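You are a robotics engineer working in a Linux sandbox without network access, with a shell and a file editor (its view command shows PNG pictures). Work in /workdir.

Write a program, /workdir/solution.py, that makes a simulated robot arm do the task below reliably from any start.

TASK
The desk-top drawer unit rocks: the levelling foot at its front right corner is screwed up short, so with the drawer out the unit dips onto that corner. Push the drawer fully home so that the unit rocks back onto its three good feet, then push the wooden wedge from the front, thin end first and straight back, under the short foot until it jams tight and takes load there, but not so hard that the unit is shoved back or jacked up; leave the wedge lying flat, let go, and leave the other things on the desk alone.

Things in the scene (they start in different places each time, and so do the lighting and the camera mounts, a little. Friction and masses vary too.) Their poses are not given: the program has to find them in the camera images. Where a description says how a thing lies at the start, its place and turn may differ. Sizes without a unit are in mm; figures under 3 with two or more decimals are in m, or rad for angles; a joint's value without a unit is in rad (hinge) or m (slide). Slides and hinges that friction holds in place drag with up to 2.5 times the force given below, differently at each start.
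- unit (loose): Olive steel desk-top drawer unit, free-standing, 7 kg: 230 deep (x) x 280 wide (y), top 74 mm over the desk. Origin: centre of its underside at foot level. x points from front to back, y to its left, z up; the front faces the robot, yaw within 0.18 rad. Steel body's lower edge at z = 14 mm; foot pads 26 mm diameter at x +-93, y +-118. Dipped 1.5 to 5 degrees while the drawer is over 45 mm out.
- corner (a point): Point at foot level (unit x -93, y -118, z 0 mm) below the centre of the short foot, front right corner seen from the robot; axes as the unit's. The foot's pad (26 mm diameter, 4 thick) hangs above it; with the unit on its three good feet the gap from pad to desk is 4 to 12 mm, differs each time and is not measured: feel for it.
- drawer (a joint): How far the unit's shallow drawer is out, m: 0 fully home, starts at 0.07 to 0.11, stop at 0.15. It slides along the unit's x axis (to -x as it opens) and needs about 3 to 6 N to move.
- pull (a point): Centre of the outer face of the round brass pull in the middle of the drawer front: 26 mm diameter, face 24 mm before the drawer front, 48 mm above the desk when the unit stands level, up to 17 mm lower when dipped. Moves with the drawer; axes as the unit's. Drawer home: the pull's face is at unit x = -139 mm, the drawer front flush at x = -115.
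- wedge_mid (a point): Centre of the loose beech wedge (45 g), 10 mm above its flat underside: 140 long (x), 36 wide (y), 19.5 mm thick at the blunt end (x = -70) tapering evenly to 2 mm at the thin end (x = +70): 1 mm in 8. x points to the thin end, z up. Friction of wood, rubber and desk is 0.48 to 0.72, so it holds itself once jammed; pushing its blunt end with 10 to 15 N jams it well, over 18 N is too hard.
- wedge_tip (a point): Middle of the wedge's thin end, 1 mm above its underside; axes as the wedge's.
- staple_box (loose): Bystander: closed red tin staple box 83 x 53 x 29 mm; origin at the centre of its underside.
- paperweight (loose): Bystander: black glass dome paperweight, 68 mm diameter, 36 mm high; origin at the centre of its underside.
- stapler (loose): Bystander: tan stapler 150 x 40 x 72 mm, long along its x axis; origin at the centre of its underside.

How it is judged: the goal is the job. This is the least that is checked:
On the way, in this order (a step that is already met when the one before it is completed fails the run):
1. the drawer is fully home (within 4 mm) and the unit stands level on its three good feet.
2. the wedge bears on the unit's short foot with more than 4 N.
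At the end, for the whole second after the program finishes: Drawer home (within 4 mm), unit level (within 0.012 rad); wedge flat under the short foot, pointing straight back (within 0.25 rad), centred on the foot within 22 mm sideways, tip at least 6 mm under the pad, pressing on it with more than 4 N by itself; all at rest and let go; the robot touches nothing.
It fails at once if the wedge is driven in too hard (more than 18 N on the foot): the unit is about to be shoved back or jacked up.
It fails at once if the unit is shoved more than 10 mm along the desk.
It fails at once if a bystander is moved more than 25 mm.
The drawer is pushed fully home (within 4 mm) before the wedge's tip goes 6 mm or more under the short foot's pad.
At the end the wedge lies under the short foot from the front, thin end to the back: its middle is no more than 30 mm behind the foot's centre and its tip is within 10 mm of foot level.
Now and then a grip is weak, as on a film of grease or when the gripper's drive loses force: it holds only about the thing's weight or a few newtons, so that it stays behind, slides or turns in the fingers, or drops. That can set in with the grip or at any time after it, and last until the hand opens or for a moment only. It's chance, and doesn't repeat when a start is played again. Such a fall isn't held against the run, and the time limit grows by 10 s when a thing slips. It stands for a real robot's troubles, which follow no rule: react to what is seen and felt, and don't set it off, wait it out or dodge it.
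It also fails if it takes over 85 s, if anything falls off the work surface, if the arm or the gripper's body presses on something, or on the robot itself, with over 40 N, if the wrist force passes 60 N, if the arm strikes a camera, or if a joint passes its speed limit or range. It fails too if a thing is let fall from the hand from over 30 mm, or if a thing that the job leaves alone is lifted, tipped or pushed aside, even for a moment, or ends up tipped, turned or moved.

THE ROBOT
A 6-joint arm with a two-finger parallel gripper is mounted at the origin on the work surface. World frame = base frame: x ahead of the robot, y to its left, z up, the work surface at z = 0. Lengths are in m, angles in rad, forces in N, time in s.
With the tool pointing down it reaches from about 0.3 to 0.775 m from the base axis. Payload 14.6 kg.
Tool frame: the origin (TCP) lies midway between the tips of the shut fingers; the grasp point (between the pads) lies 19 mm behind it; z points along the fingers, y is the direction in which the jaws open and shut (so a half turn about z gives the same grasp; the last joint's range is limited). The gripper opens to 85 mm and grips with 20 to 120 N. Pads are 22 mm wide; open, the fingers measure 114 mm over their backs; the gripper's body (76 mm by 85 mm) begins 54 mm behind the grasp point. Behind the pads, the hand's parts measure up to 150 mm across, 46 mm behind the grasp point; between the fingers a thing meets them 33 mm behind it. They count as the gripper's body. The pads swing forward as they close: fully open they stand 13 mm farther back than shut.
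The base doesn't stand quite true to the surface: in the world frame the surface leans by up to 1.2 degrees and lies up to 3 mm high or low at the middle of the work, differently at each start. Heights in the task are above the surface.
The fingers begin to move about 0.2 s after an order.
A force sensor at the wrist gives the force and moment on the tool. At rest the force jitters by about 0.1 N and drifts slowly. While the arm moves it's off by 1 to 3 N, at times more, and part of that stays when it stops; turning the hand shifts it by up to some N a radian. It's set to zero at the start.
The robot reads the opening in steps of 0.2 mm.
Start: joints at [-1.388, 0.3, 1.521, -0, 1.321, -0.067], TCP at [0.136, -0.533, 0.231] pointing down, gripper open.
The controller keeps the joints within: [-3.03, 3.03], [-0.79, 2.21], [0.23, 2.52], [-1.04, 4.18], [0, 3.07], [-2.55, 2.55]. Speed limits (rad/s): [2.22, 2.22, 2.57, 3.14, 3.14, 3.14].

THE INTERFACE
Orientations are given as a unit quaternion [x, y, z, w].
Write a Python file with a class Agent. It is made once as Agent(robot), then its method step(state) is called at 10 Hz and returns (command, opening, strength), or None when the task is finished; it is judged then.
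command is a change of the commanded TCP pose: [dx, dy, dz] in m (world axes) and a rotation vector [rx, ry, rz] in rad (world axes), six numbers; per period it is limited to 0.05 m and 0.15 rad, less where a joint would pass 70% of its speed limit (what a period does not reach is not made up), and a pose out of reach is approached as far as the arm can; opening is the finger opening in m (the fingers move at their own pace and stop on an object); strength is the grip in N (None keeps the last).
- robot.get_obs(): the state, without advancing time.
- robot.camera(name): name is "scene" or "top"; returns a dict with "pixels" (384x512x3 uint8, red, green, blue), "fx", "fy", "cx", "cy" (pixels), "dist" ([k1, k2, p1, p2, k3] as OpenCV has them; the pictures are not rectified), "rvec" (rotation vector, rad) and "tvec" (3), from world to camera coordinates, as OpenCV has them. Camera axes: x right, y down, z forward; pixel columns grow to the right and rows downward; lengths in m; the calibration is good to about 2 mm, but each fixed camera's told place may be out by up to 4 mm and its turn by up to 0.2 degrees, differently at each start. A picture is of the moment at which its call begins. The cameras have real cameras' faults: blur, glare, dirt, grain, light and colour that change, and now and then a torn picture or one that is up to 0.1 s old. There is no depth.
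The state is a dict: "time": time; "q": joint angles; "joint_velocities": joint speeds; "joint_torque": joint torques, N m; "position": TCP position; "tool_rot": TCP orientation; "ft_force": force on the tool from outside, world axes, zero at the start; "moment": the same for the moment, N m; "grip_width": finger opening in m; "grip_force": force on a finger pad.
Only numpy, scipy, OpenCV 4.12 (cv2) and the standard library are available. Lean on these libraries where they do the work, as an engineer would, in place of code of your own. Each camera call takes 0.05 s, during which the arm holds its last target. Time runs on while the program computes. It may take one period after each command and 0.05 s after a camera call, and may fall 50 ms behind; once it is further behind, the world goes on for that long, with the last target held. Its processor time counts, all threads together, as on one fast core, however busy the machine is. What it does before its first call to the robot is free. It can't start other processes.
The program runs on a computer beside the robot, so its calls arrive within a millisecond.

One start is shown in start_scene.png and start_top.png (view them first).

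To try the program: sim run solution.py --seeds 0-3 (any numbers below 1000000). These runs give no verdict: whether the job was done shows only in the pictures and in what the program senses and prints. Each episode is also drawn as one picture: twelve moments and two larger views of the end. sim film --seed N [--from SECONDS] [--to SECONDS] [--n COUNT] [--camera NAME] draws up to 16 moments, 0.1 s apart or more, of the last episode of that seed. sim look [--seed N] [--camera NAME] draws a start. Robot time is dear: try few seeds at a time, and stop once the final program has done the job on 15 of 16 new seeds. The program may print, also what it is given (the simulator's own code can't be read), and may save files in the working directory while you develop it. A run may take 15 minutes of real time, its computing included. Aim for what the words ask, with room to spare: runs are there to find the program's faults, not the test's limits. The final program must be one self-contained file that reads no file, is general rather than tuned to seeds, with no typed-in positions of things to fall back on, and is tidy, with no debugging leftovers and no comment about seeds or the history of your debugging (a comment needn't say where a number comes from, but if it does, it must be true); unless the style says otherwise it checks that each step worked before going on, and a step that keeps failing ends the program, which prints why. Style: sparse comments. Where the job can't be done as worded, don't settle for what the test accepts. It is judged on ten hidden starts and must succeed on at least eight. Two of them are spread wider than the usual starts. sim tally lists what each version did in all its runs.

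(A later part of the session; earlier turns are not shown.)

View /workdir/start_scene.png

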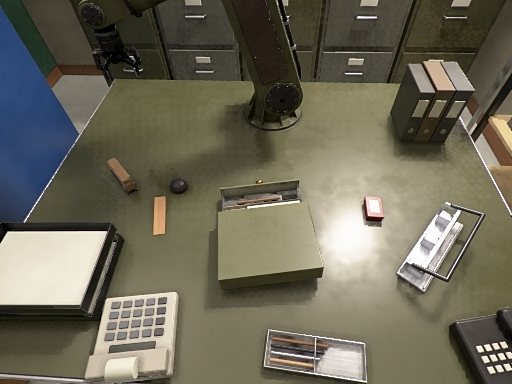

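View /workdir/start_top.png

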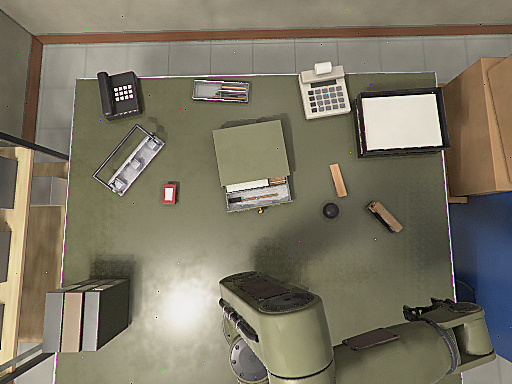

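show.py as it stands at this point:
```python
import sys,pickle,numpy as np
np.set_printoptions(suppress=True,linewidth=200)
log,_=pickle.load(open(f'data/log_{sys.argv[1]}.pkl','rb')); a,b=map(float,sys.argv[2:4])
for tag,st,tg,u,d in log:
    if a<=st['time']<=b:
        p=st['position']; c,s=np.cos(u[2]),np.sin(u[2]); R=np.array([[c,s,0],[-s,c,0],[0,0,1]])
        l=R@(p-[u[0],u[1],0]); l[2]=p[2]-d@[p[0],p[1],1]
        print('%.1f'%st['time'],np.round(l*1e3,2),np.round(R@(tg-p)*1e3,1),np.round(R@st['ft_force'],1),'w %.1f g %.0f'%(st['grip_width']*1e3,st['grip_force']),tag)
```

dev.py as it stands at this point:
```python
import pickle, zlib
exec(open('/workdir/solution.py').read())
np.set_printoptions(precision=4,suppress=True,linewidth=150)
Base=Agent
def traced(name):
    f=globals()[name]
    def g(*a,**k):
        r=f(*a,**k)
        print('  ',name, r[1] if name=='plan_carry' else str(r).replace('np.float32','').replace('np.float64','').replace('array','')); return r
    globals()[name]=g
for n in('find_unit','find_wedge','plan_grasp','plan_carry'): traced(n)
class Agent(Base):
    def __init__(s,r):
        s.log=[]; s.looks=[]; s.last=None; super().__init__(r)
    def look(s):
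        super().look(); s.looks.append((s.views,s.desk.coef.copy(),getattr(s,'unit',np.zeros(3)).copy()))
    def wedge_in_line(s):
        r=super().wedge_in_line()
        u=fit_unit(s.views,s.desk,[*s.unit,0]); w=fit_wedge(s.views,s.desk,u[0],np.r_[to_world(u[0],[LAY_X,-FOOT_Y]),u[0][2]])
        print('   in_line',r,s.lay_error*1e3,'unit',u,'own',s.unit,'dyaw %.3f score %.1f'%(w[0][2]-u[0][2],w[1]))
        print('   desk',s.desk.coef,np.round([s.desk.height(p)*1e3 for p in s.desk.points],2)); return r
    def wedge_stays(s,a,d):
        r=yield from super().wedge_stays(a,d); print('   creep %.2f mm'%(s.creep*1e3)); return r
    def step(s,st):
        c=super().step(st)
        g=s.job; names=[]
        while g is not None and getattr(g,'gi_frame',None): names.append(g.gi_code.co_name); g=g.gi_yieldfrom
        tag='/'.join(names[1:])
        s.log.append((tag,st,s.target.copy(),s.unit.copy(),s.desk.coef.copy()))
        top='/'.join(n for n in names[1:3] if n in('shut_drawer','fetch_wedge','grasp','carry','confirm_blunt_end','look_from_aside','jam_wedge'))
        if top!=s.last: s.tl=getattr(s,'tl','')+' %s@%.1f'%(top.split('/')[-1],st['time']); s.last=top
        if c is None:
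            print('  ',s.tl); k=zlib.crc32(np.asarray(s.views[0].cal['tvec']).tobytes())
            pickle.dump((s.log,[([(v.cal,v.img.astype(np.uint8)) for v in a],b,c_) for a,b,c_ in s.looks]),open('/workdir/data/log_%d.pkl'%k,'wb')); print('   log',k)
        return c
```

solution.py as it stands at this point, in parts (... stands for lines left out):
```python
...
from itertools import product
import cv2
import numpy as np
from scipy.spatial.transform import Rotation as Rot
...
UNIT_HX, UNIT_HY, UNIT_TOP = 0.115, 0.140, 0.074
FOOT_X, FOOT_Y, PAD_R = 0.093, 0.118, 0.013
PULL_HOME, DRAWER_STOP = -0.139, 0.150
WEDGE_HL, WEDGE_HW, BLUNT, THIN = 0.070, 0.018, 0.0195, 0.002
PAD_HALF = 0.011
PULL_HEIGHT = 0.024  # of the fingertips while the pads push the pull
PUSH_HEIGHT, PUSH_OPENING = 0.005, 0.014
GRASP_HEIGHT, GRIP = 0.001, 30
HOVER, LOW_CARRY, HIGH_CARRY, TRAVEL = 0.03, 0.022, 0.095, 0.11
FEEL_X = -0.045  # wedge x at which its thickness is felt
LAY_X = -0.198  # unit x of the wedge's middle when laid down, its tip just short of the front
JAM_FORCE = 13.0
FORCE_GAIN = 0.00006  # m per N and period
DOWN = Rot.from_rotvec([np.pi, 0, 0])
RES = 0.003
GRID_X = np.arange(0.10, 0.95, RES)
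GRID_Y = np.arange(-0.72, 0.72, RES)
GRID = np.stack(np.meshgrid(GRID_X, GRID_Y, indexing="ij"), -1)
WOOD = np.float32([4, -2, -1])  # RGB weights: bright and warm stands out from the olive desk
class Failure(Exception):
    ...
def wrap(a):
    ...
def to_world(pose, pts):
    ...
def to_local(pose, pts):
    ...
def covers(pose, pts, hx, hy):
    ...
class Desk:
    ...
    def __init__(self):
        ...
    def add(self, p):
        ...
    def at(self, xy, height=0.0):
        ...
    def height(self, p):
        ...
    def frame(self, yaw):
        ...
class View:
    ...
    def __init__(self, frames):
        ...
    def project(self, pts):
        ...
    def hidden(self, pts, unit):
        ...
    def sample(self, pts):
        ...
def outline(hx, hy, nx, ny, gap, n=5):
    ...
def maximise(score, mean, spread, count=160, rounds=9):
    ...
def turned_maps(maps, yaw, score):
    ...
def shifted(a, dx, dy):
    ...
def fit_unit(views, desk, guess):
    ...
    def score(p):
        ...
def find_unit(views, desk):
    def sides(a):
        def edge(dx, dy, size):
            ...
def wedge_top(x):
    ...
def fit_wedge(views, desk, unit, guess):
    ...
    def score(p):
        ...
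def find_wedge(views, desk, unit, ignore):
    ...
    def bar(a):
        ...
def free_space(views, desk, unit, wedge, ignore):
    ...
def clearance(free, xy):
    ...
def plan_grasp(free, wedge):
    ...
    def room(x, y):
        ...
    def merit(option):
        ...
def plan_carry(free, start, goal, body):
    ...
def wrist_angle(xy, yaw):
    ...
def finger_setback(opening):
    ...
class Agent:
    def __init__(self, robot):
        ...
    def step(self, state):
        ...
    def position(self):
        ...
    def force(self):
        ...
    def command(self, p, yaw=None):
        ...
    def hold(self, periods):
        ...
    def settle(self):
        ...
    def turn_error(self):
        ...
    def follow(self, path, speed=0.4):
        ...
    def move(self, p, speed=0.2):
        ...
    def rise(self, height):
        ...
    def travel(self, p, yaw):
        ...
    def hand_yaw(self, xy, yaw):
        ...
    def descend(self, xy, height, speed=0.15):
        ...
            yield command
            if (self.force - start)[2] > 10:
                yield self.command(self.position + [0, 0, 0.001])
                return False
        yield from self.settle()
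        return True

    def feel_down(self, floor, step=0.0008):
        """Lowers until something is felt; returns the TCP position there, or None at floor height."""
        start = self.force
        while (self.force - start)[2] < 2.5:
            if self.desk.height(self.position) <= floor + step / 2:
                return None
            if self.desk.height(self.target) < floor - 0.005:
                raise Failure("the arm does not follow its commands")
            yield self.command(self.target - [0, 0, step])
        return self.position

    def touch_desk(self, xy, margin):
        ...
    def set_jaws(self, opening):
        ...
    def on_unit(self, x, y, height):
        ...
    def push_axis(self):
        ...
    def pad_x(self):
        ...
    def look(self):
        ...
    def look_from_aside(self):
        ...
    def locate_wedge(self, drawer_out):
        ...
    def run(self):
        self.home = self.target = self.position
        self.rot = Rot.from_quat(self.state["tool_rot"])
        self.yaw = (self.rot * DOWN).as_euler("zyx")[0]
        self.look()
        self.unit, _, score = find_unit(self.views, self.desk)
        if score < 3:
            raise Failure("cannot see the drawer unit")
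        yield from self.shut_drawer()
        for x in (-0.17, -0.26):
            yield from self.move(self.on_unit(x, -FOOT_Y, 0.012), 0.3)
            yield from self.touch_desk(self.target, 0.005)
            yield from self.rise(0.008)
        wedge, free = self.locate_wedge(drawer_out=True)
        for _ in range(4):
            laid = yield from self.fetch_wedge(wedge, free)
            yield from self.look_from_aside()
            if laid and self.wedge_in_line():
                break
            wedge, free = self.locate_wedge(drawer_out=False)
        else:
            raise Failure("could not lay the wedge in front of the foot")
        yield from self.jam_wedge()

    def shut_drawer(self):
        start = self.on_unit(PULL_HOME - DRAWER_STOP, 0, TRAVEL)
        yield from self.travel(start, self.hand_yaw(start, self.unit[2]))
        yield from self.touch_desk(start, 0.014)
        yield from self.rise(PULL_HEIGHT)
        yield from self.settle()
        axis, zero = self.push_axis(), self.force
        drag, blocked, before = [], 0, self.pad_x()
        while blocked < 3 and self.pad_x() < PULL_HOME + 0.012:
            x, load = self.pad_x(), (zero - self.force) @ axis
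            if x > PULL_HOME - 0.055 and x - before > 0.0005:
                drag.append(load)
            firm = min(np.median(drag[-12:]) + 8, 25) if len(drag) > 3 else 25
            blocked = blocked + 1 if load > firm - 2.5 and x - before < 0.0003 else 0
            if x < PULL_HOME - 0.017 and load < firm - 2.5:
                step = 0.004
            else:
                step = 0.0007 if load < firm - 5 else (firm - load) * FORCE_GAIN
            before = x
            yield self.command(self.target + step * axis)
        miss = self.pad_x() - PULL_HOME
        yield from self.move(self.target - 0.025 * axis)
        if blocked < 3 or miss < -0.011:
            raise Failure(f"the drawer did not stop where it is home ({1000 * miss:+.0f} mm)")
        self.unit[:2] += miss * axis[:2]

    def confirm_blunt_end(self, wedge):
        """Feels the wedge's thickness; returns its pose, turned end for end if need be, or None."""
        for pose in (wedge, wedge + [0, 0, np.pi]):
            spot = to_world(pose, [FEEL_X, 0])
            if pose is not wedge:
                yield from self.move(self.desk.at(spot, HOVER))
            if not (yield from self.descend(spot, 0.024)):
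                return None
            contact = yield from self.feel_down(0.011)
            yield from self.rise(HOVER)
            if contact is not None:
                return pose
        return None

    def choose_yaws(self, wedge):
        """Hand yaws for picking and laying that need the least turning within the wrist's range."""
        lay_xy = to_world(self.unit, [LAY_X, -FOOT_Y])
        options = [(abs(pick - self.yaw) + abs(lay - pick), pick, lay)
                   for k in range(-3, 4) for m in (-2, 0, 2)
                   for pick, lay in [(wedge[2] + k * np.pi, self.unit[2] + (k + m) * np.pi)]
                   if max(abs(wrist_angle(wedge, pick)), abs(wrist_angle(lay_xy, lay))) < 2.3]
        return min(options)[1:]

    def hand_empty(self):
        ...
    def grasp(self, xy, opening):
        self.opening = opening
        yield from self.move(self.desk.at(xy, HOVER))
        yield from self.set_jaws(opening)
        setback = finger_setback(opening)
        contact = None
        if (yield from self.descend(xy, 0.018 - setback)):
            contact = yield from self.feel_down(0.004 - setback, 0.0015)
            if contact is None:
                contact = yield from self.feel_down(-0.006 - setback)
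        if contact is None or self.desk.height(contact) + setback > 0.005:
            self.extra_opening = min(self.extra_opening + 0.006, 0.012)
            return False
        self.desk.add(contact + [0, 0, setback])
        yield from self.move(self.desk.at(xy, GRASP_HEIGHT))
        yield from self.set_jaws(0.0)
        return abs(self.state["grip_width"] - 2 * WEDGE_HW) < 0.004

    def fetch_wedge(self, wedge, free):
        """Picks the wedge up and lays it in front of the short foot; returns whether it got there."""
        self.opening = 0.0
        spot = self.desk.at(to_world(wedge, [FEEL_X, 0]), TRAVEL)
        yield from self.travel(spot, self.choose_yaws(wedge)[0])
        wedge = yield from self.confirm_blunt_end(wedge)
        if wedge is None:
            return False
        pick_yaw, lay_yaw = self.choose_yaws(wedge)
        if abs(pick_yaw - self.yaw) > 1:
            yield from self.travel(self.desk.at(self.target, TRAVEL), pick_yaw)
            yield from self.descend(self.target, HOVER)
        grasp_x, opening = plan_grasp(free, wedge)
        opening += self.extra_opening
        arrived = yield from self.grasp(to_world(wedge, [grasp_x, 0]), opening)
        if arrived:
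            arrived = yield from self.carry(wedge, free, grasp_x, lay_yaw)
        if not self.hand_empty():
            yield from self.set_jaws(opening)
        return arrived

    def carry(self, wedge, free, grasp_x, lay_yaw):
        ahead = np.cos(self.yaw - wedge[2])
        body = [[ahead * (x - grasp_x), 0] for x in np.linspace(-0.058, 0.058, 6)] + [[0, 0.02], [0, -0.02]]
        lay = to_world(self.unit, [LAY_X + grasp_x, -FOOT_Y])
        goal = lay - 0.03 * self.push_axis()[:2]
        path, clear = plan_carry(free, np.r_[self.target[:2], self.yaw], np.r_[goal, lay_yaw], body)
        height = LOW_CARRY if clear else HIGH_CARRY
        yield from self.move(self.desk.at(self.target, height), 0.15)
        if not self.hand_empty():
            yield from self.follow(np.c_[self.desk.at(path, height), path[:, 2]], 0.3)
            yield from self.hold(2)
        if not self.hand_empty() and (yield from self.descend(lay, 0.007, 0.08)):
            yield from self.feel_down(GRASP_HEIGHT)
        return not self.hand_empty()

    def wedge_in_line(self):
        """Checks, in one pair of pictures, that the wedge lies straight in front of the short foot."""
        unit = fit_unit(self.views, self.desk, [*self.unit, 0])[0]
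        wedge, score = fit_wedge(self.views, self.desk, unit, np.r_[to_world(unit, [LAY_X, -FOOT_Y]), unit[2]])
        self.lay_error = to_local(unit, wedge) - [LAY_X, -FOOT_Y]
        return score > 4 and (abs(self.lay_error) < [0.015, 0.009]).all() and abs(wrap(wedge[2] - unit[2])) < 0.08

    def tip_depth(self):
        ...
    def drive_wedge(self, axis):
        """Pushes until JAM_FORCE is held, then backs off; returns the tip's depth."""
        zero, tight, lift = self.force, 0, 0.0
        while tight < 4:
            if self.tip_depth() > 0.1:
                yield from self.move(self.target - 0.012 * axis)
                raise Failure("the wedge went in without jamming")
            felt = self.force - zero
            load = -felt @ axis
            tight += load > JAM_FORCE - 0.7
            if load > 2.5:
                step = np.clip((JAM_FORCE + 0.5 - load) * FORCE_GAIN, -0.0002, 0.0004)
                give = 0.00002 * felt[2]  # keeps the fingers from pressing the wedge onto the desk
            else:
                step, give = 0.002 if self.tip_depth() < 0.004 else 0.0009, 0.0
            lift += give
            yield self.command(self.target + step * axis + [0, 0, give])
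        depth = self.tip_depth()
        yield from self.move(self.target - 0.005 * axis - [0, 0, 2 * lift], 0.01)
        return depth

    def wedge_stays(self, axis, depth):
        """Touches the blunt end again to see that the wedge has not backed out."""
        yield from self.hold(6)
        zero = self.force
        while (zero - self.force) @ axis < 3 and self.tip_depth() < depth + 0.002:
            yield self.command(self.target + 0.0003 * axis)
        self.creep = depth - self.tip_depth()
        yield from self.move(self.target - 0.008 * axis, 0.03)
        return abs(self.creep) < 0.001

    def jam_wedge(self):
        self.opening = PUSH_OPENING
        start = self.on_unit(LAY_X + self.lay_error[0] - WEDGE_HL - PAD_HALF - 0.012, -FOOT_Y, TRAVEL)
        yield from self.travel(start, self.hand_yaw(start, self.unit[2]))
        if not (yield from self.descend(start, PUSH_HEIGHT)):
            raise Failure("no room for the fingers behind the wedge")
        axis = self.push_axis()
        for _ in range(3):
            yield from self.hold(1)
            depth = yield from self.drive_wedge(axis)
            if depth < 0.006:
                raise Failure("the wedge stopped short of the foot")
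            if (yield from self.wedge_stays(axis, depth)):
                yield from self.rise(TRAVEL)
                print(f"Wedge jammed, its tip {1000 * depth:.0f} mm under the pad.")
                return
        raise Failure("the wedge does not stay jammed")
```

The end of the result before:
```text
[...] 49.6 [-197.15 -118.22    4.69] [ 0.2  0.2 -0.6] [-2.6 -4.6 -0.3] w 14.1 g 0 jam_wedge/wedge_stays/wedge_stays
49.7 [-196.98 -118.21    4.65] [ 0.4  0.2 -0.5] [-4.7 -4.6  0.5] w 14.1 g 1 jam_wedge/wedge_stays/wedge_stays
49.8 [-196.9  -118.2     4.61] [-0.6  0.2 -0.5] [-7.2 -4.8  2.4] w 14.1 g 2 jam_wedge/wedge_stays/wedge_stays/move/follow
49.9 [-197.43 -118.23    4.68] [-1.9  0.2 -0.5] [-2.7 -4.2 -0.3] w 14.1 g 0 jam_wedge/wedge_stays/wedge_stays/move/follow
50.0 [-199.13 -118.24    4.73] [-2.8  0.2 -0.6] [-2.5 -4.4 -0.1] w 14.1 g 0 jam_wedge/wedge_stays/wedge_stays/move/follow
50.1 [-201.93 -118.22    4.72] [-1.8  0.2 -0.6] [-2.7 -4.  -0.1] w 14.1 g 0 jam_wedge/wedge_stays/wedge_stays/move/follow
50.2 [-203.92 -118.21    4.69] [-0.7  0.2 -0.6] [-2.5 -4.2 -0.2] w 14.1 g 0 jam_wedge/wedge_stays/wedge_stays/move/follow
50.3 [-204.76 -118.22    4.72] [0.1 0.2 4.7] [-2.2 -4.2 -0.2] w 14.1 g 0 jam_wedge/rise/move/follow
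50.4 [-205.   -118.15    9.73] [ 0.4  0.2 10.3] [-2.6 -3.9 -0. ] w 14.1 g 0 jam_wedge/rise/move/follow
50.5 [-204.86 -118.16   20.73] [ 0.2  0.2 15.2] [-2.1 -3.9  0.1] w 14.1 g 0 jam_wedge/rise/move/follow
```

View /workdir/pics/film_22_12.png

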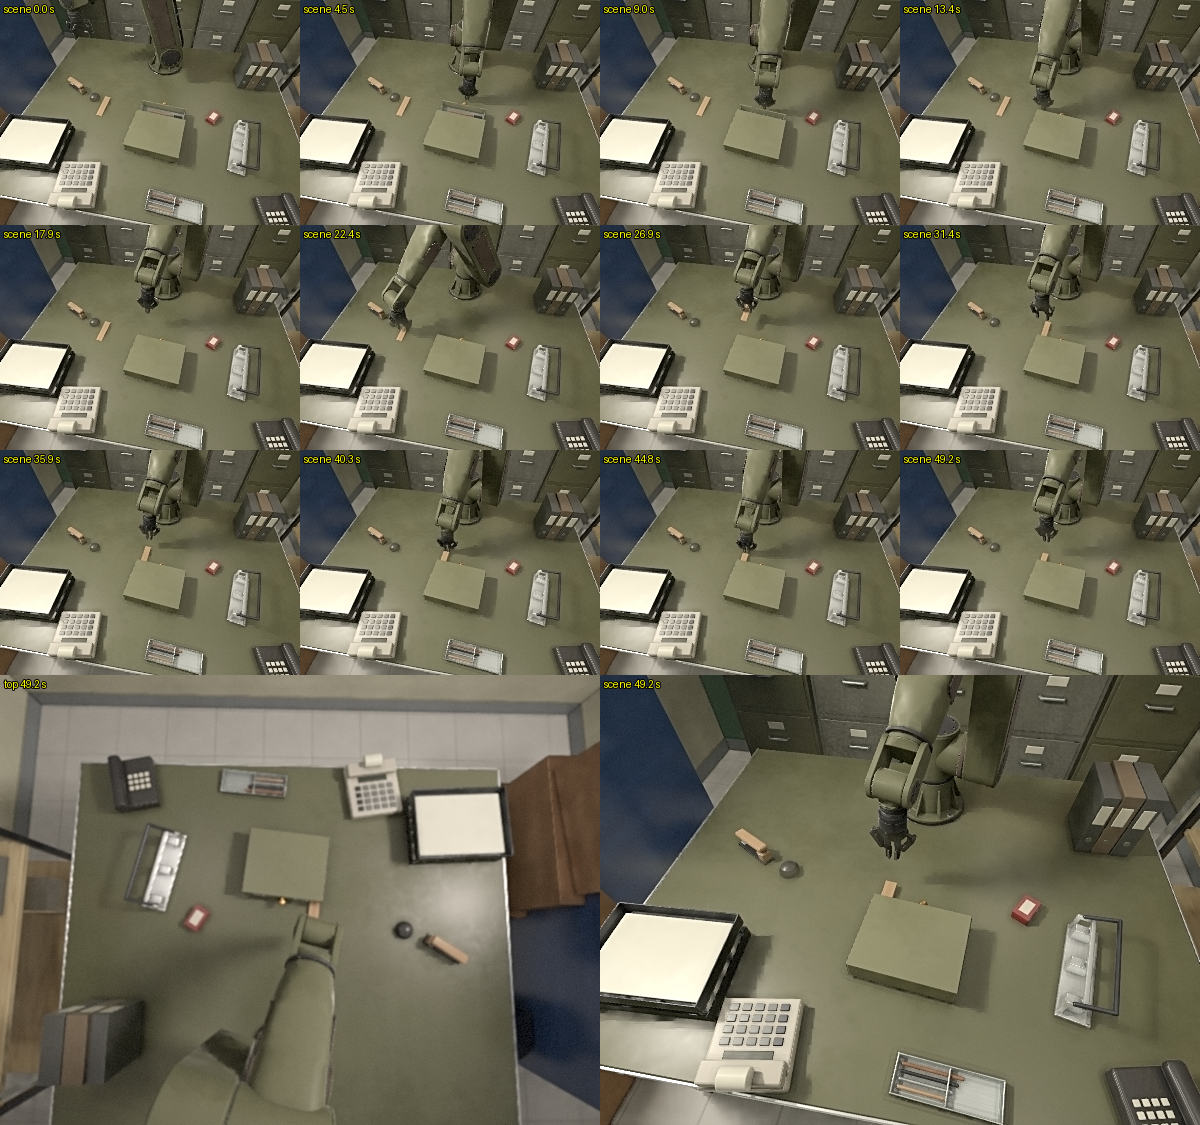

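```bash
cd /workdir; python3 show.py 391091503 27 31; python3 show.py 1812340982 28.6 30.6; sim film --seed 6 --from 28.6 --to 30.4 --n 8
```

```text
27.1 [-241.45  450.45   23.49] [ -4.5 -14.4  -1.5] [-3.2 -3.1 -0.5] w 35.0 g 30 fetch_wedge/carry/follow
27.2 [-246.13  435.62   22.49] [ -5.9 -20.9  -0.5] [-2.6 -2.7 -0.5] w 35.0 g 30 fetch_wedge/carry/follow
27.3 [-252.44  413.94   22.27] [ -7.3 -27.7  -0.3] [-3.3 -3.9  0.3] w 35.0 g 30 fetch_wedge/carry/follow
27.4 [-260.31  385.15   22.29] [ -6.8 -27.5  -0.3] [-3.5 -4.4 -0.6] w 35.0 g 30 fetch_wedge/carry/follow
27.5 [-267.81  355.88   22.3 ] [ -6.  -27.   -0.3] [-3.3 -3.1 -1.1] w 35.0 g 30 fetch_wedge/carry/follow
27.6 [-274.58  327.01   22.41] [ -5.4 -27.1  -0.4] [-2.9 -3.  -0.7] w 35.0 g 30 fetch_wedge/carry/follow
27.7 [-280.78  298.12   22.47] [ -4.9 -27.2  -0.5] [-1.4 -4.  -0.6] w 35.0 g 30 fetch_wedge/carry/follow
27.8 [-286.38  269.14   22.5 ] [ -4.1 -27.3  -0.5] [-2.  -4.  -0.8] w 35.0 g 30 fetch_wedge/carry/follow
27.9 [-291.28  240.04   22.52] [ -3.4 -27.5  -0.6] [-3.  -3.6 -1. ] w 35.0 g 30 fetch_wedge/carry/follow
28.0 [-295.45  210.82   22.53] [ -2.6 -27.6  -0.6] [-2.9 -4.6 -0.6] w 35.0 g 30 fetch_wedge/carry/follow
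28.1 [-298.8   181.5    22.54] [ -1.7 -27.7  -0.6] [-2.8 -3.8 -0.2] w 35.0 g 30 fetch_wedge/carry/follow
28.2 [-301.23  152.1    22.55] [ -0.7 -27.8  -0.6] [-2.8 -3.1  0.2] w 35.0 g 30 fetch_wedge/carry/follow
28.3 [-302.62  122.62   22.56] [  0.5 -27.9  -0.7] [-2.3 -2.9 -0.9] w 35.0 g 30 fetch_wedge/carry/follow
28.4 [-302.84   93.11   22.57] [  1.8 -27.9  -0.7] [-1.4 -4.7 -0.2] w 35.0 g 30 fetch_wedge/carry/follow
28.5 [-301.75   63.61   22.59] [  3.2 -27.8  -0.7] [-2.1 -3.1  0.2] w 35.0 g 30 fetch_wedge/carry/follow
28.6 [-299.18   34.19   22.59] [  4.8 -27.7  -0.7] [-3.1 -3.1 -0.2] w 35.0 g 30 fetch_wedge/carry/follow
28.7 [-294.97    4.95   22.6 ] [  6.6 -27.4  -0.8] [-3.4 -3.4 -1.1] w 35.8 g 4 fetch_wedge/carry/follow
28.8 [-288.96  -23.98   22.6 ] [  8.7 -26.8  -0.8] [-2.8 -2.9 -1.3] w 31.8 g 30 fetch_wedge/carry/follow
28.9 [-280.83  -52.39   22.6 ] [ 10.8 -26.1  -0.8] [-1.7 -3.6 -0.7] w 31.4 g 30 fetch_wedge/carry/follow
29.0 [-270.49  -80.09   22.59] [  9.8 -18.5  -0.8] [-3.1 -2.6 -1.8] w 31.4 g 30 fetch_wedge/carry/follow
29.1 [-260.89 -100.5    22.61] [  7.2 -11.1  -0.7] [-2.5 -3.1 -1.4] w 31.4 g 30 fetch_wedge/carry/follow
29.2 [-253.76 -113.35   22.57] [ 3.8 -4.7 -0.6] [-3.  -3.  -1.2] w 31.4 g 30 fetch_wedge/carry/follow
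29.3 [-250.04 -119.27   22.53] [ 0.   1.3 -0.5] [-3.  -4.3 -0.4] w 31.4 g 30 fetch_wedge/carry/hold
29.4 [-250.04 -118.61   22.5 ] [ 0.   0.6 -0.5] [-2.8 -3.6 -0.6] w 31.4 g 30 fetch_wedge/carry/hold
29.5 [-250.38 -117.75   22.44] [ 1.9 -0.2 -1.2] [-2.7 -4.2 -0.2] w 31.4 g 30 fetch_wedge/carry/descend
29.6 [-248.83 -117.56   21.77] [ 3.3 -0.4 -2.1] [-2.5 -4.1 -0.3] w 31.4 g 30 fetch_wedge/carry/descend
29.7 [-245.51 -117.68   20.31] [ 4.5 -0.3 -2.9] [-2.5 -4.1 -0.7] w 31.4 g 30 fetch_wedge/carry/descend
29.8 [-240.73 -117.87   18.01] [ 5.7 -0.1 -3.6] [-2.3 -4.9 -0.5] w 31.4 g 30 fetch_wedge/carry/descend
29.9 [-234.52 -118.02   14.91] [ 5.5  0.  -3.5] [-2.9 -4.5 -0.2] w 31.4 g 30 fetch_wedge/carry/descend
30.0 [-228.76 -118.13   12.12] [0. 0. 1.] [-30.4  -3.6  54.3] w 31.0 g 45 fetch_wedge/carry/descend
30.1 [-228.12 -118.3    13.45] [-0.6  0.2 -0.3] [-2.7 -4.3 -0.6] w 31.0 g 36 fetch_wedge/set_jaws/hold
30.2 [-228.31 -118.32   13.55] [-0.5  0.2 -0.4] [-2.7 -4.3 -0.4] w 31.0 g 32 fetch_wedge/set_jaws/hold
30.3 [-228.61 -118.31   13.47] [-0.2  0.2 -0.3] [-2.8 -4.3 -0.3] w 31.0 g 31 fetch_wedge/set_jaws/hold
30.4 [-228.67 -118.33   13.55] [-0.1  0.2 -0.4] [-2.8 -4.5  0.3] w 44.3 g 0 fetch_wedge/set_jaws/hold
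30.5 [-228.65 -118.36   13.64] [-0.1  0.2 -0.5] [-2.6 -4.3  0.2] w 59.0 g 0 fetch_wedge/set_jaws/hold
30.6 [-228.64 -118.37   13.69] [-0.1  0.2 -0.6] [-2.7 -4.6  0.2] w 61.9 g 0 fetch_wedge/set_jaws/hold
30.7 [-228.63 -118.38   13.71] [-0.1  0.2  5.5] [-2.6 -4.5 -0. ] w 61.9 g 0 look_from_aside/travel/rise/move/follow
30.8 [-229.04 -118.28   19.45] [ 0.3  0.1 11.8] [-2.5 -4.8 -0.3] w 61.9 g 0 look_from_aside/travel/rise/move/follow
30.9 [-229.06 -118.27   32.02] [ 0.3  0.1 17.4] [-2.3 -4.5 -0.3] w 61.9 g 0 look_from_aside/travel/rise/move/follow
31.0 [-228.96 -118.29   50.74] [ 0.2  0.2 22.9] [-2.6 -5.2 -0.1] w 61.9 g 0 look_from_aside/travel/rise/move/follow
28.7 [-203.47 -118.22   17.96] [ 1.6  0.2 -5.4] [-0.5  0.7 -0.5] w 35.0 g 30 fetch_wedge/carry/descend
28.8 [-201.7  -118.21   12.38] [ 1.1  0.2 -3.5] [0.1 0.5 0.2] w 35.0 g 30 fetch_wedge/carry/descend
28.9 [-200.51 -118.21    8.84] [ 0.5  0.2 -1.8] [-0.7  0.7  0.1] w 35.0 g 30 fetch_wedge/carry/descend
29.0 [-199.91 -118.21    7.23] [-0.1  0.2 -0.2] [-0.4  0.5 -0.1] w 35.0 g 30 fetch_wedge/carry/descend/settle
29.1 [-199.94 -118.22    7.45] [-0.1  0.2 -0.5] [-0.5  0.7 -0.1] w 35.0 g 30 fetch_wedge/carry/descend/settle
29.2 [-199.87 -118.23    7.75] [-0.1  0.2 -1.5] [-0.4  0.4 -0.2] w 35.0 g 30 fetch_wedge/carry/feel_down
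29.3 [-199.79 -118.25    7.06] [-0.2  0.2 -1.7] [-0.1  0.5 -0.1] w 35.0 g 30 fetch_wedge/carry/feel_down
29.4 [-199.86 -118.24    6.13] [-0.1  0.2 -1.5] [-0.6  0.6 -0.1] w 35.0 g 30 fetch_wedge/carry/feel_down
29.5 [-199.91 -118.23    5.22] [-0.1  0.2 -1.4] [-0.9  0.4 -0.3] w 35.0 g 30 fetch_wedge/carry/feel_down
29.6 [-199.93 -118.22    4.36] [-0.1  0.2 -1.4] [-0.7  0.7 -0.4] w 35.0 g 30 fetch_wedge/carry/feel_down
29.7 [-199.94 -118.22    3.52] [-0.1  0.2 -1.3] [-0.5  0.4 -0.5] w 35.0 g 30 fetch_wedge/carry/feel_down
29.8 [-199.94 -118.22    2.7 ] [-0.1  0.2 -1.3] [-0.5  0.3 -0.3] w 35.0 g 30 fetch_wedge/carry/feel_down
29.9 [-199.94 -118.22    1.9 ] [-0.1  0.2 -1.3] [-0.7  0.3 -0.3] w 35.0 g 30 fetch_wedge/carry/feel_down
30.0 [-199.89 -118.23    1.65] [-0.1  0.2 -1.1] [-10.6   1.4  26.8] w 35.0 g 33 fetch_wedge/set_jaws/hold
30.1 [-199.91 -118.22    1.71] [-0.1  0.2 -1.1] [-6.2  1.  13.4] w 35.0 g 31 fetch_wedge/set_jaws/hold
30.2 [-199.91 -118.22    1.71] [-0.1  0.2 -1.1] [-6.   0.9 13.1] w 35.0 g 31 fetch_wedge/set_jaws/hold
30.3 [-199.82 -118.23    1.37] [-0.2  0.2 -0.8] [-0.5  0.3 -0.1] w 48.3 g 0 fetch_wedge/set_jaws/hold
30.4 [-199.89 -118.23    1.17] [-0.1  0.2 -0.6] [-0.6  0.3  0.1] w 49.9 g 0 fetch_wedge/set_jaws/hold
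30.5 [-199.94 -118.22    1.09] [-0.1  0.2  5. ] [-0.7  0.5  0. ] w 49.9 g 0 look_from_aside/travel/rise/move/follow
30.6 [-200.32 -118.17    6.3 ] [ 0.3  0.2 10.7] [-0.7 -0.1 -0. ] w 49.9 g 0 look_from_aside/travel/rise/move/follow
picture: /workdir/pics/part_0_6.png
```

```bash
cd /workdir; python3 - <<'E'
s=open('solution.py').read()
def rep(a,b):
    global s
    assert s.count(a)==1,a
    s=s.replace(a,b)
rep("0.001, 30","0.001, 20")
rep("def feel_down(self, floor, step=0.0008)","def feel_down(self, floor, step=0.0005)")
rep("self.touch_desk(start, 0.014)","self.touch_desk(start, 0.012)")
rep("contact = yield from self.feel_down(0.011)","contact = yield from self.feel_down(0.011, 0.0008)")
rep("self.descend(spot, 0.024)","self.descend(spot, 0.023)")
rep("self.feel_down(0.004 - setback, 0.0015)","self.feel_down(0.003 - setback, 0.0012)")
rep("        height = LOW_CARRY if clear else HIGH_CARRY\n","        height = LOW_CARRY if clear else HIGH_CARRY\n        picked_at = self.desk.height(self.position)\n")
rep('''        if not self.hand_empty() and (yield from self.descend(lay, 0.007, 0.08)):
            yield from self.feel_down(GRASP_HEIGHT)
''','''        # The wedge may have slid down in the fingers by up to its thickness, so feel from there.
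        if not self.hand_empty() and (yield from self.descend(lay, BLUNT, 0.1)):
            yield from self.feel_down(picked_at + 0.0008, 0.0007)
''')
rep("else 0.0009, 0.0","else 0.0012, 0.0")
rep("self.target - 0.005 * axis - [0, 0, 2 * lift], 0.01)","self.target - 0.004 * axis - [0, 0, 2 * lift], 0.01)")
rep("        self.creep = depth","        creep = depth"); rep("abs(self.creep)","abs(creep)")
open('solution.py','w').write(s)
d=open('dev.py').read()
d=d.replace("""        r=yield from super().wedge_stays(a,d); print('   creep %.2f mm'%(s.creep*1e3)); return r
""","""        print('   drift',np.round((s.z0-s.force)@a,2))
        r=yield from super().wedge_stays(a,d); print('   stays',r); return r
    def drive_wedge(s,a):
        s.z0=s.force; return (yield from super().drive_wedge(a))
""")
open('dev.py','w').write(d)
open('dev_drop.py','w').write(d+'''
Dev=Agent
class Agent(Dev):
    n=0
    def step(s,st):
        c=super().step(st)
        if s.log[-1][0].endswith('carry/follow'):
            s.n+=1
            if 11<=s.n<=14: return c[0],0.05,c[2]
        return c
''')
E
sim run dev_drop.py --seeds 2,9
```

```text
seed 2: ran (68.67 s, 1.27 s of it while the program computed)
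  peaks (forces smoothed over 0.04 s; joint_speed as a share of its limit): {'wrist_N': 14.17, 'joint_speed': 0.5}
  printed:
       find_unit (([ 0.675 ,  0.0208, -0.1457]), (0.08373088278946095), 7.599881286147908)
       find_wedge [(([ 0.6333, -0.2834,  1.2311]), (18.85468)), (([ 0.412 , -0.556 , -2.2885]), (7.487868)), (([ 0.4026, -0.325 ,  1.088 ]), (2.572826))]
       plan_grasp (-0.022, 0.062)
       plan_carry False
       find_wedge [(([ 0.5123, -0.1934,  0.2432]), (16.390923)), (([ 0.3762, -0.55  ,  0.9547]), (4.1200914)), (([ 0.4249, -0.2928,  0.5905]), (3.2322097))]
       plan_grasp (-0.012, 0.062)
       plan_carry False
       in_line True [-4.7986  3.5099] unit (array([ 0.6744,  0.0205, -0.1458]), np.float64(0.010664760039028297), 7.39407873061739) own [ 0.6704  0.0215 -0.1457] dyaw 0.006 score 12.5
       desk [ 0.0039  0.0136 -0.0022] [ 0.02  0.   -0.03 -0.01  0.02]
       drift -0.14
       stays True
    Wedge jammed, its tip 66 mm under the pad.
        shut_drawer@0.0 @12.8 fetch_wedge@18.2 confirm_blunt_end@20.8 grasp@23.1 carry@27.2 look_from_aside@30.4 fetch_wedge@32.6 confirm_blunt_end@34.9 grasp@37.2 carry@41.3 fetch_wedge@47.7 look_from_aside@48.2 jam_wedge@51.0 @67.4
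       log 2470727934
seed 9: ran (69.43 s, 1.23 s of it while the program computed)
  peaks (forces smoothed over 0.04 s; joint_speed as a share of its limit): {'wrist_N': 16.98, 'joint_speed': 0.61}
  printed:
       find_unit (([ 0.6609, -0.0133,  0.0977]), (0.0715798806252374), 7.374085571935186)
       find_wedge [(([ 0.6007,  0.2937, -2.9757]), (14.007082)), (([ 0.3794, -0.4904, -2.163 ]), (6.951359)), (([ 0.3283, -0.5054, -2.1687]), (5.89927))]
       plan_grasp (-0.022, 0.062)
       plan_carry False
       find_wedge [(([ 0.4446,  0.2059, -1.3821]), (14.502315)), (([ 0.323 , -0.4999, -2.1251]), (4.128209)), (([ 0.3641, -0.4454, -2.4555]), (3.580349))]
       plan_grasp (-0.022, 0.062)
       plan_carry True
       in_line True [-0.8106  2.4363] unit (array([ 0.6623, -0.0125,  0.0979]), np.float64(0.01298606950936314), 7.138527941660996) own [ 0.6576 -0.0136  0.0977] dyaw -0.003 score 11.5
       desk [-0.0132 -0.007   0.006 ] [-0.04  0.02 -0.   -0.03  0.04]
       drift -0.08
       stays True
    Wedge jammed, its tip 78 mm under the pad.
        shut_drawer@0.0 @12.4 fetch_wedge@17.4 confirm_blunt_end@20.2 grasp@22.4 carry@26.6 look_from_aside@30.8 fetch_wedge@32.8 confirm_blunt_end@36.4 grasp@38.6 carry@42.7 fetch_wedge@48.5 look_from_aside@49.0 jam_wedge@51.6 @68.1
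       log 3316243965
seed 2 drawn, picture: /workdir/pics/film_24_2.png
seed 9 drawn, picture: /workdir/pics/film_24_9.png
2 run
```

View /workdir/pics/film_24_2.png

```bash
cd /workdir; sim run dev.py --seeds 100-107 | grep -v -e desk -e drawn -e stays
```

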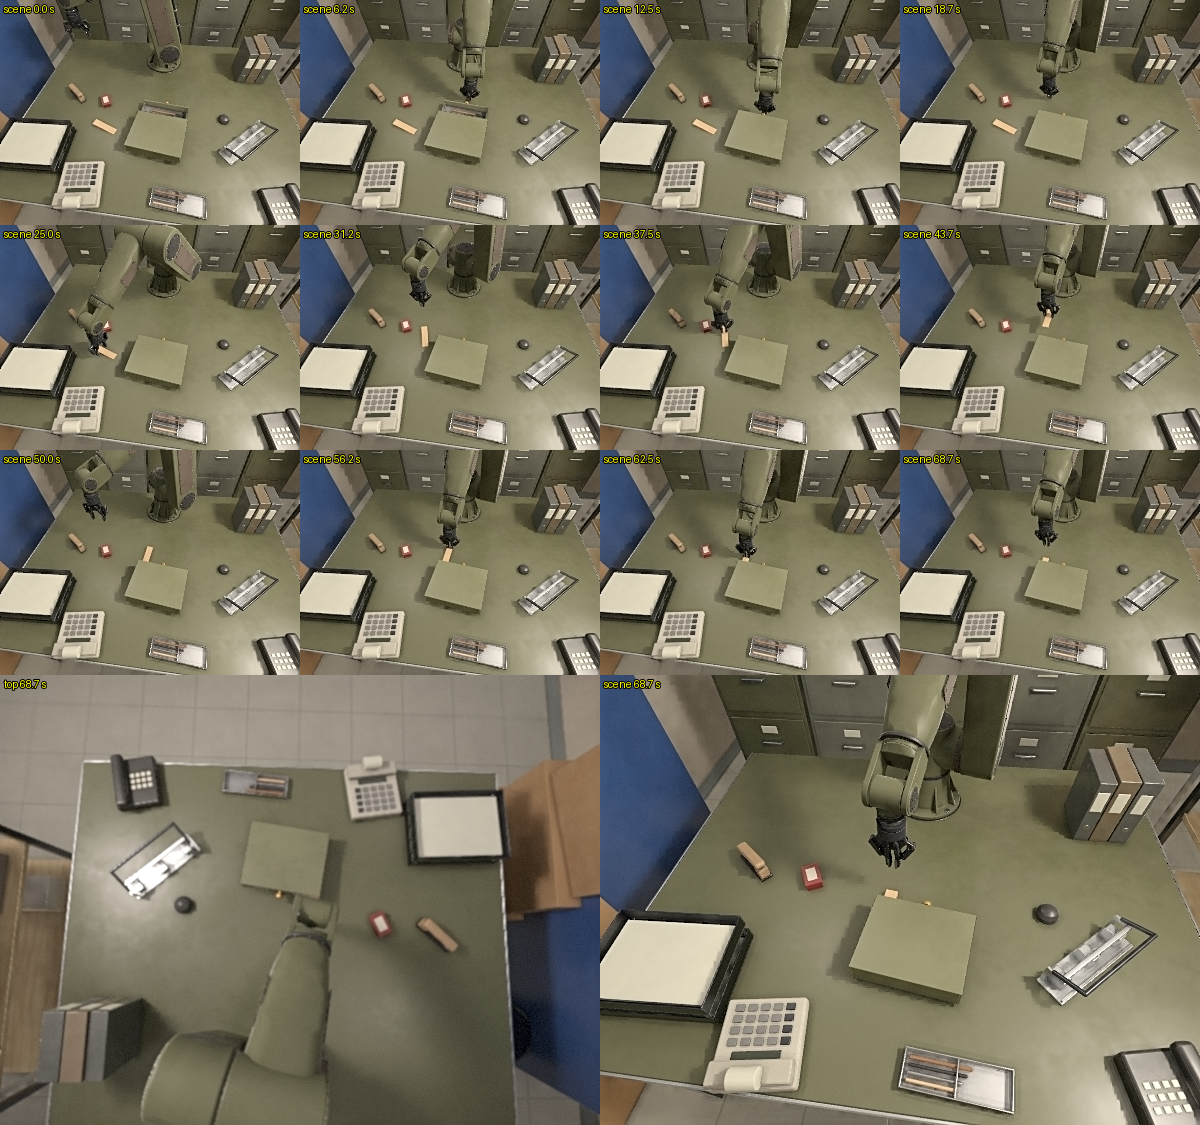

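```text
seed 100: ran (55.96 s, 0.96 s of it while the program computed)
  peaks (forces smoothed over 0.04 s; joint_speed as a share of its limit): {'wrist_N': 12.83, 'joint_speed': 0.53}
  printed:
       find_unit (([ 0.6677,  0.1598, -0.1693]), (0.04919317235992716), 7.621696521393143)
       find_wedge [(([ 0.5559, -0.2732,  0.7465]), (14.399487)), (([ 0.4093, -0.5243, -2.3541]), (6.4923134)), (([ 0.3682, -0.5221, -2.3799]), (3.5316627))]
       plan_grasp (-0.022, 0.062)
       plan_carry False
       in_line True [ 5.1245 -2.4671] unit (array([ 0.6681,  0.1598, -0.1704]), np.float64(-0.004452358340878737), 7.2146228679793385) own [ 0.6705  0.1593 -0.1693] dyaw -0.006 score 9.9
       drift 0.28
    Wedge jammed, its tip 58 mm under the pad.
        shut_drawer@0.0 @14.3 fetch_wedge@19.3 confirm_blunt_end@21.8 grasp@24.0 carry@28.1 fetch_wedge@35.3 look_from_aside@35.8 jam_wedge@39.0 @54.7
       log 1457058540
seed 101: ran (56.72 s, 0.92 s of it while the program computed)
  peaks (forces smoothed over 0.04 s; joint_speed as a share of its limit): {'wrist_N': 14.9, 'joint_speed': 0.42}
  printed:
       find_unit (([0.6272, 0.1158, 0.0407]), (0.06918241271298434), 7.455307650339565)
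       find_wedge [(([ 0.589 , -0.351 , -0.0835]), (14.387039)), (([ 0.3309, -0.5332, -3.0913]), (5.5526996)), (([ 0.4787, -0.3618,  0.4009]), (1.9026972))]
       plan_grasp (-0.022, 0.062)
       plan_carry False
       in_line True [ 1.2604 -0.9373] unit (array([0.6278, 0.1168, 0.0388]), np.float64(0.014123725051869096), 7.360448914777359) own [0.6279 0.1158 0.0407] dyaw 0.000 score 11.8
       drift -0.16
    Wedge jammed, its tip 78 mm under the pad.
        shut_drawer@0.0 @15.0 fetch_wedge@19.4 confirm_blunt_end@21.9 grasp@24.1 carry@28.2 fetch_wedge@35.0 look_from_aside@35.5 jam_wedge@38.4 @55.4
       log 4036664397
seed 102: ran (53.57 s, 0.87 s of it while the program computed)
  peaks (forces smoothed over 0.04 s; joint_speed as a share of its limit): {'wrist_N': 17.05, 'joint_speed': 0.43}
  printed:
       find_unit (([ 0.657 , -0.0364, -0.0717]), (0.06629343364088072), 7.285495814904815)
       find_wedge [(([ 0.6367, -0.3011, -1.7259]), (16.311325)), (([ 0.4322, -0.4794, -2.3135]), (5.9393997)), (([ 0.3904, -0.4801, -2.3298]), (5.4576273))]
       plan_grasp (-0.022, 0.062)
       plan_carry False
       in_line True [0.3706 0.816 ] unit (array([ 0.6572, -0.0371, -0.0727]), np.float64(0.004889040197201936), 6.950184473826006) own [ 0.6556 -0.0363 -0.0717] dyaw -0.007 score 10.8
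       drift -0.06
    Wedge jammed, its tip 49 mm under the pad.
        shut_drawer@0.0 @13.5 fetch_wedge@18.8 confirm_blunt_end@21.4 grasp@23.6 carry@27.7 fetch_wedge@34.4 look_from_aside@34.9 jam_wedge@37.5 @52.3
       log 425617853
seed 103: ran (49.13 s, 0.93 s of it while the program computed)
  peaks (forces smoothed over 0.04 s; joint_speed as a share of its limit): {'wrist_N': 13.77, 'joint_speed': 0.54}
  printed:
       find_unit (([ 0.7192, -0.0302,  0.1248]), (0.04623341071241123), 7.377759092808777)
       find_wedge [(([ 0.363 , -0.312 ,  0.6623]), (13.466521)), (([ 0.4765, -0.5817, -2.1037]), (7.844489)), (([ 0.414 , -0.6053, -2.054 ]), (3.927328))]
       plan_grasp (-0.022, 0.062)
       plan_carry True
       in_line True [-1.4591  2.6752] unit (array([ 0.7177, -0.0289,  0.1335]), np.float64(-0.0037313342712552494), 7.271254520223746) own [ 0.7182 -0.0304  0.1248] dyaw -0.007 score 10.8
       drift -0.08
    Wedge jammed, its tip 27 mm under the pad.
        shut_drawer@0.0 @13.7 fetch_wedge@18.5 confirm_blunt_end@20.6 grasp@22.9 carry@27.0 fetch_wedge@32.0 look_from_aside@32.5 jam_wedge@35.1 @47.8
       log 3801545927
seed 104: ran (54.54 s, 0.94 s of it while the program computed)
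  peaks (forces smoothed over 0.04 s; joint_speed as a share of its limit): {'wrist_N': 13.27, 'joint_speed': 0.38}
  printed:
       find_unit (([ 0.7095,  0.0725, -0.1348]), (0.06552842965040737), 7.3207523667531404)
       find_wedge [(([0.4531, 0.3079, 1.601 ]), (14.58696)), (([ 0.3941, -0.5425, -2.603 ]), (5.416214)), (([ 0.4363, -0.5353,  0.4473]), (4.5319214))]
       plan_grasp (-0.022, 0.062)
       plan_carry True
       in_line True [2.4099 1.7917] unit (array([ 0.7097,  0.0715, -0.1334]), np.float64(-0.005976387244193564), 7.192720120948682) own [ 0.7123  0.0721 -0.1348] dyaw -0.005 score 11.2
       drift -0.04
    Wedge jammed, its tip 67 mm under the pad.
        shut_drawer@0.0 @13.7 fetch_wedge@19.1 confirm_blunt_end@21.9 grasp@24.1 carry@28.2 fetch_wedge@33.7 look_from_aside@34.2 jam_wedge@37.1 @53.2
       log 3953754434
seed 105: ran (51.23 s, 0.93 s of it while the program computed)
  peaks (forces smoothed over 0.04 s; joint_speed as a share of its limit): {'wrist_N': 16.69, 'joint_speed': 0.4}
  printed:
       find_unit (([0.6699, 0.1368, 0.012 ]), (0.011625687954460366), 6.648187522700637)
       find_wedge [(([0.4914, 0.3946, 0.6263]), (16.54309)), (([ 0.457 , -0.5062, -2.5331]), (9.30434)), (([ 0.4031, -0.5402, -2.5566]), (4.8753767))]
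       plan_grasp (-0.022, 0.062)
       plan_carry True
       in_line True [-0.832   0.1504] unit (array([0.6728, 0.1368, 0.004 ]), np.float64(-0.00022138489542018722), 6.494247802800656) own [0.6732 0.1368 0.012 ] dyaw -0.010 score 8.5
       drift -0.1
    Wedge jammed, its tip 31 mm under the pad.
        shut_drawer@0.0 @13.6 fetch_wedge@18.7 confirm_blunt_end@21.2 grasp@23.5 carry@27.6 fetch_wedge@33.2 look_from_aside@33.7 jam_wedge@36.7 @49.9
       log 4251126466
seed 106: ran (50.72 s, 0.92 s of it while the program computed)
  peaks (forces smoothed over 0.04 s; joint_speed as a share of its limit): {'wrist_N': 19.64, 'joint_speed': 0.39}
  printed:
       find_unit (([ 0.6837, -0.028 , -0.006 ]), (0.0536150452236897), 7.463399258050021)
       find_wedge [(([ 0.5339, -0.3525, -0.7183]), (17.336922)), (([ 0.4304, -0.5634, -2.481 ]), (6.952139)), (([ 0.4014, -0.5852, -2.4898]), (6.244895))]
       plan_grasp (-0.022, 0.062)
       plan_carry False
       in_line True [ 1.5873 -2.6264] unit (array([ 0.6828, -0.029 , -0.0161]), np.float64(-0.01283424283576722), 7.300434075020732) own [ 0.6844 -0.028  -0.006 ] dyaw 0.014 score 12.0
       drift -0.21
    Wedge jammed, its tip 28 mm under the pad.
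        shut_drawer@0.0 @13.9 fetch_wedge@19.1 confirm_blunt_end@21.2 grasp@23.4 carry@27.5 fetch_wedge@33.8 look_from_aside@34.3 jam_wedge@36.9 @49.4
       log 1435565994
seed 107: ran (48.72 s, 1.02 s of it while the program computed)
  peaks (forces smoothed over 0.04 s; joint_speed as a share of its limit): {'wrist_N': 13.62, 'joint_speed': 0.56}
  printed:
       find_unit (([0.6635, 0.0266, 0.0836]), (0.035915859519739406), 7.374877628922331)
       find_wedge [(([ 0.3227, -0.3357,  0.7701]), (15.706707)), (([ 0.4341, -0.5248,  0.5402]), (5.7312975)), (([ 0.3875, -0.5306, -2.5551]), (2.8704295))]
       plan_grasp (-0.022, 0.062)
       plan_carry True
       in_line True [ 1.3049 -1.3978] unit (array([0.6623, 0.0257, 0.087 ]), np.float64(-0.014450225407889518), 7.30631155572193) own [0.6615 0.0265 0.0836] dyaw -0.013 score 6.5
       drift -0.5
    Wedge jammed, its tip 24 mm under the pad.
        shut_drawer@0.0 @13.0 fetch_wedge@17.9 confirm_blunt_end@20.2 grasp@22.4 carry@26.6 fetch_wedge@31.8 look_from_aside@32.2 jam_wedge@35.0 @47.4
       log 356851753
8 run
```

```bash
cd /workdir; cat > gap.py <<'E'
import glob,pickle
from solution import *
import solution
out=[]
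for f in glob.glob('data/log_*.pkl'):
    log,looks=pickle.load(open(f,'rb'))
    J=[l for l in log if 'jam_wedge' in l[0] and not any(k in l[0] for k in('travel','descend','rise','move','stays','hold'))]
    if not J: continue
    u=J[0][3]; ax=np.array([np.cos(u[2]),np.sin(u[2]),0])
    D=np.array([to_local(u,l[1]['position'])[0]+.011+.14+.106 for l in J]); F=np.array([(J[0][1]['ft_force']-l[1]['ft_force'])@ax for l in J])
    k=F>1; d=lambda f:np.interp(f,np.maximum.accumulate(F[-35:]),D[-35:])*1e3
    desk=Desk(); desk.coef=log[-1][4]; dips=[]
    for lk in (looks[0],looks[-1]):
        vs=[]
        for cal,img in lk[0]:
            v=View([cal]*3); v.img=img.astype(np.float32); vs.append(v)
        r=[fit_unit(vs,desk,[*u,g]) for g in (0,.03,.06,.09)]; dips.append(np.mean([a[1] for a in r]))
    out.append((d(3),d(11)-d(3),2+(d(3)-.5)/8,dips[0]*146,dips[1]*146,(dips[0]-dips[1])*146,f))
for o in sorted(out): print('d3 %.2f  d11-d3 %.2f gap %.1f | vision before %.1f after %.1f diff %.1f %s'%o)
E
OMP_NUM_THREADS=1 python3 gap.py
```

```text
d3 21.79  d11-d3 2.02 gap 4.7 | vision before 6.8 after -2.0 diff 8.8 data/log_356851753.pkl
d3 24.77  d11-d3 2.13 gap 5.0 | vision before 6.1 after 4.1 diff 1.9 data/log_3801545927.pkl
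d3 25.44  d11-d3 1.76 gap 5.1 | vision before 5.3 after -0.6 diff 5.9 data/log_1435565994.pkl
d3 28.63  d11-d3 1.78 gap 5.5 | vision before 2.9 after 0.7 diff 2.3 data/log_4251126466.pkl
d3 32.62  d11-d3 1.84 gap 6.0 | vision before 5.6 after -0.4 diff 5.9 data/log_1812340982.pkl
d3 43.00  d11-d3 1.98 gap 7.3 | vision before 7.2 after -0.5 diff 7.6 data/log_2521364116.pkl
d3 46.48  d11-d3 1.90 gap 7.7 | vision before 8.8 after 0.7 diff 8.2 data/log_425617853.pkl
d3 55.10  d11-d3 1.97 gap 8.8 | vision before 8.6 after -0.4 diff 9.0 data/log_1457058540.pkl
d3 57.91  d11-d3 1.92 gap 9.2 | vision before 10.4 after 3.8 diff 6.6 data/log_391091503.pkl
d3 63.62  d11-d3 2.06 gap 9.9 | vision before 11.6 after 1.7 diff 9.9 data/log_2470727934.pkl
d3 64.75  d11-d3 1.60 gap 10.0 | vision before 10.2 after -0.7 diff 10.9 data/log_3953754434.pkl
d3 75.35  d11-d3 2.00 gap 11.4 | vision before 12.5 after 3.3 diff 9.3 data/log_3316243965.pkl
d3 75.58  d11-d3 1.67 gap 11.4 | vision before 12.4 after 5.0 diff 7.4 data/log_1314838268.pkl
d3 75.68  d11-d3 1.70 gap 11.4 | vision before 10.2 after 2.0 diff 8.2 data/log_4036664397.pkl
d3 77.05  d11-d3 1.59 gap 11.6 | vision before 9.8 after -0.4 diff 10.2 data/log_4111890383.pkl
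```

```bash
cd /workdir; sed -e 's/-FOOT_Y\], *$/&/' -e 's/\[LAY_X, -FOOT_Y\]/[LAY_X, -0.075]/g' -e 's/grasp_x, -FOOT_Y/grasp_x, -0.075/' -e 's/0.012, -FOOT_Y/0.012, -0.075/' solution.py > beside.py; diff solution.py beside.py | grep -c '^>'; sim run beside.py --seeds 0
```

```text
5
seed 0: ran (57.02 s, 0.92 s of it while the program computed)
  peaks (forces smoothed over 0.04 s; joint_speed as a share of its limit): {'wrist_N': 15.29, 'joint_speed': 0.45}
  printed:
    Wedge jammed, its tip 88 mm under the pad.
seed 0 drawn, picture: /workdir/pics/film_33_0.png
1 run
```

```bash
cd /workdir; python3 - <<'E'
s=open('solution.py').read()
def rep(a,b):
    global s
    assert s.count(a)==1,a
    s=s.replace(a,b)
rep('''        for x in (-0.17, -0.26):
            yield from self.move(self.on_unit(x, -FOOT_Y, 0.012), 0.3)
            yield from self.touch_desk(self.target, 0.005)
            yield from self.rise(0.008)
''','''        for y in (0.08, -0.08):  # where the open drawer was, so clear of other things
            yield from self.move(self.on_unit(-0.175, y, 0.012), 0.3)
            yield from self.touch_desk(self.target, 0.006)
            yield from self.rise(0.008)
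''')
rep('''            if (yield from self.wedge_stays(axis, depth)):
                yield from self.rise(TRAVEL)
                print(f"Wedge jammed, its tip {1000 * depth:.0f} mm under the pad.")
                return
        raise Failure("the wedge does not stay jammed")
''','''            if (yield from self.wedge_stays(axis, depth)):
                break
        else:
            raise Failure("the wedge does not stay jammed")
        yield from self.rise(TRAVEL)
        if depth > 0.0855:
            raise Failure("the wedge missed the foot and jammed under the unit's body")
        print(f"Wedge jammed, its tip {1000 * depth:.0f} mm under the pad.")
''')
rep("            yield from self.set_jaws(opening)\n        return arrived","            yield from self.set_jaws(0.052 if arrived else opening)\n        return arrived")
open('solution.py','w').write(s)
open('dev_flip.py','w').write(open('dev.py').read()+'''
Dev=Agent
class Agent(Dev):
    n=0
    def locate_wedge(s,drawer_out):
        w,f=super().locate_wedge(drawer_out); return (w+[0,0,np.pi*drawer_out]),f
    def wedge_in_line(s):
        s.n+=1; return super().wedge_in_line() and s.n>1
''')
E
cat > nul.py <<'E'
import glob,pickle
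from solution import *
for f in glob.glob('data/log_*.pkl'):
    log,looks=pickle.load(open(f,'rb')); lk=looks[-1]; desk=Desk(); desk.coef=lk[1]; u=lk[2]; vs=[]
    for cal,img in lk[0]:
        v=View([cal]*3); v.img=img.astype(np.float32); vs.append(v)
    print([round(fit_wedge(vs,desk,u,np.r_[to_world(u,[LAY_X,y]),u[2]])[1],1) for y in(-FOOT_Y,-.06,.06,.118)])
E
OMP_NUM_THREADS=1 python3 nul.py; sim run dev_flip.py --seeds 11
```

```text
[11.5, 3.3, 2.0, 2.0]
[10.8, 2.6, 1.2, 0.9]
[8.4, 1.8, 0.8, 0.9]
[11.2, 2.1, 1.0, 0.9]
[12.0, 2.3, 0.8, 1.1]
[10.8, 2.7, 0.6, 1.2]
[6.5, 0.7, 1.5, 1.1]
[11.8, 3.2, 1.5, 1.5]
[12.5, 4.3, 1.6, 1.4]
[11.8, 2.9, 1.5, 1.2]
[11.8, 2.3, 0.5, 0.6]
[11.0, 2.5, 0.7, 0.5]
[8.1, 2.2, 2.0, 1.6]
[9.9, 1.4, 1.8, 0.9]
[10.8, 2.8, 1.6, 1.4]
seed 11: ran (79.2 s, 1.4 s of it while the program computed)
  peaks (forces smoothed over 0.04 s; joint_speed as a share of its limit): {'wrist_N': 15.23, 'joint_speed': 0.4}
  printed:
       find_unit (([ 0.671 ,  0.0843, -0.1701]), (0.0556800761652932), 7.015479532436677)
       find_wedge [(([ 0.5057, -0.3902, -2.7738]), (11.770124)), (([ 0.435 , -0.5826, -2.3216]), (3.813108)), (([ 0.4617, -0.5542, -2.3616]), (3.104137))]
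       plan_grasp (-0.022, 0.062)
       plan_carry True
       in_line True [-4.5144 -1.6701] unit (array([ 0.6722,  0.0847, -0.1634]), np.float64(-0.011642855267210156), 6.933813006257951) own [ 0.6758  0.0835 -0.1701] dyaw -0.020 score 8.6
       desk [ 0.0079 -0.0069 -0.0069] [ 0.    0.02 -0.04  0.01]
       find_wedge [(([ 0.4515, -0.0002, -0.1773]), (12.345883)), (([ 0.4298, -0.5867,  0.7509]), (3.1575599)), (([ 0.4721, -0.5644, -2.3014]), (2.7822714))]
       plan_grasp (-0.022, 0.062)
       plan_carry False
       in_line True [ 4.6556 -0.9744] unit (array([ 0.6722,  0.0846, -0.1621]), np.float64(-0.01279875232873347), 6.9525686788406205) own [ 0.6758  0.0835 -0.1701] dyaw -0.000 score 8.4
       desk [ 0.0078 -0.0069 -0.0069] [-0.02  0.02 -0.04  0.    0.03]
       drift -0.46
       stays True
    Wedge jammed, its tip 79 mm under the pad.
        shut_drawer@0.0 @15.4 fetch_wedge@20.5 confirm_blunt_end@23.1 grasp@28.6 carry@32.6 fetch_wedge@39.1 look_from_aside@39.6 fetch_wedge@42.5 confirm_blunt_end@45.5 grasp@47.5 carry@51.6 fetch_wedge@57.5 look_from_aside@58.0 jam_wedge@61.0 @77.9
       log 914849737
seed 11 drawn, picture: /workdir/pics/film_34_11.png
1 run
```

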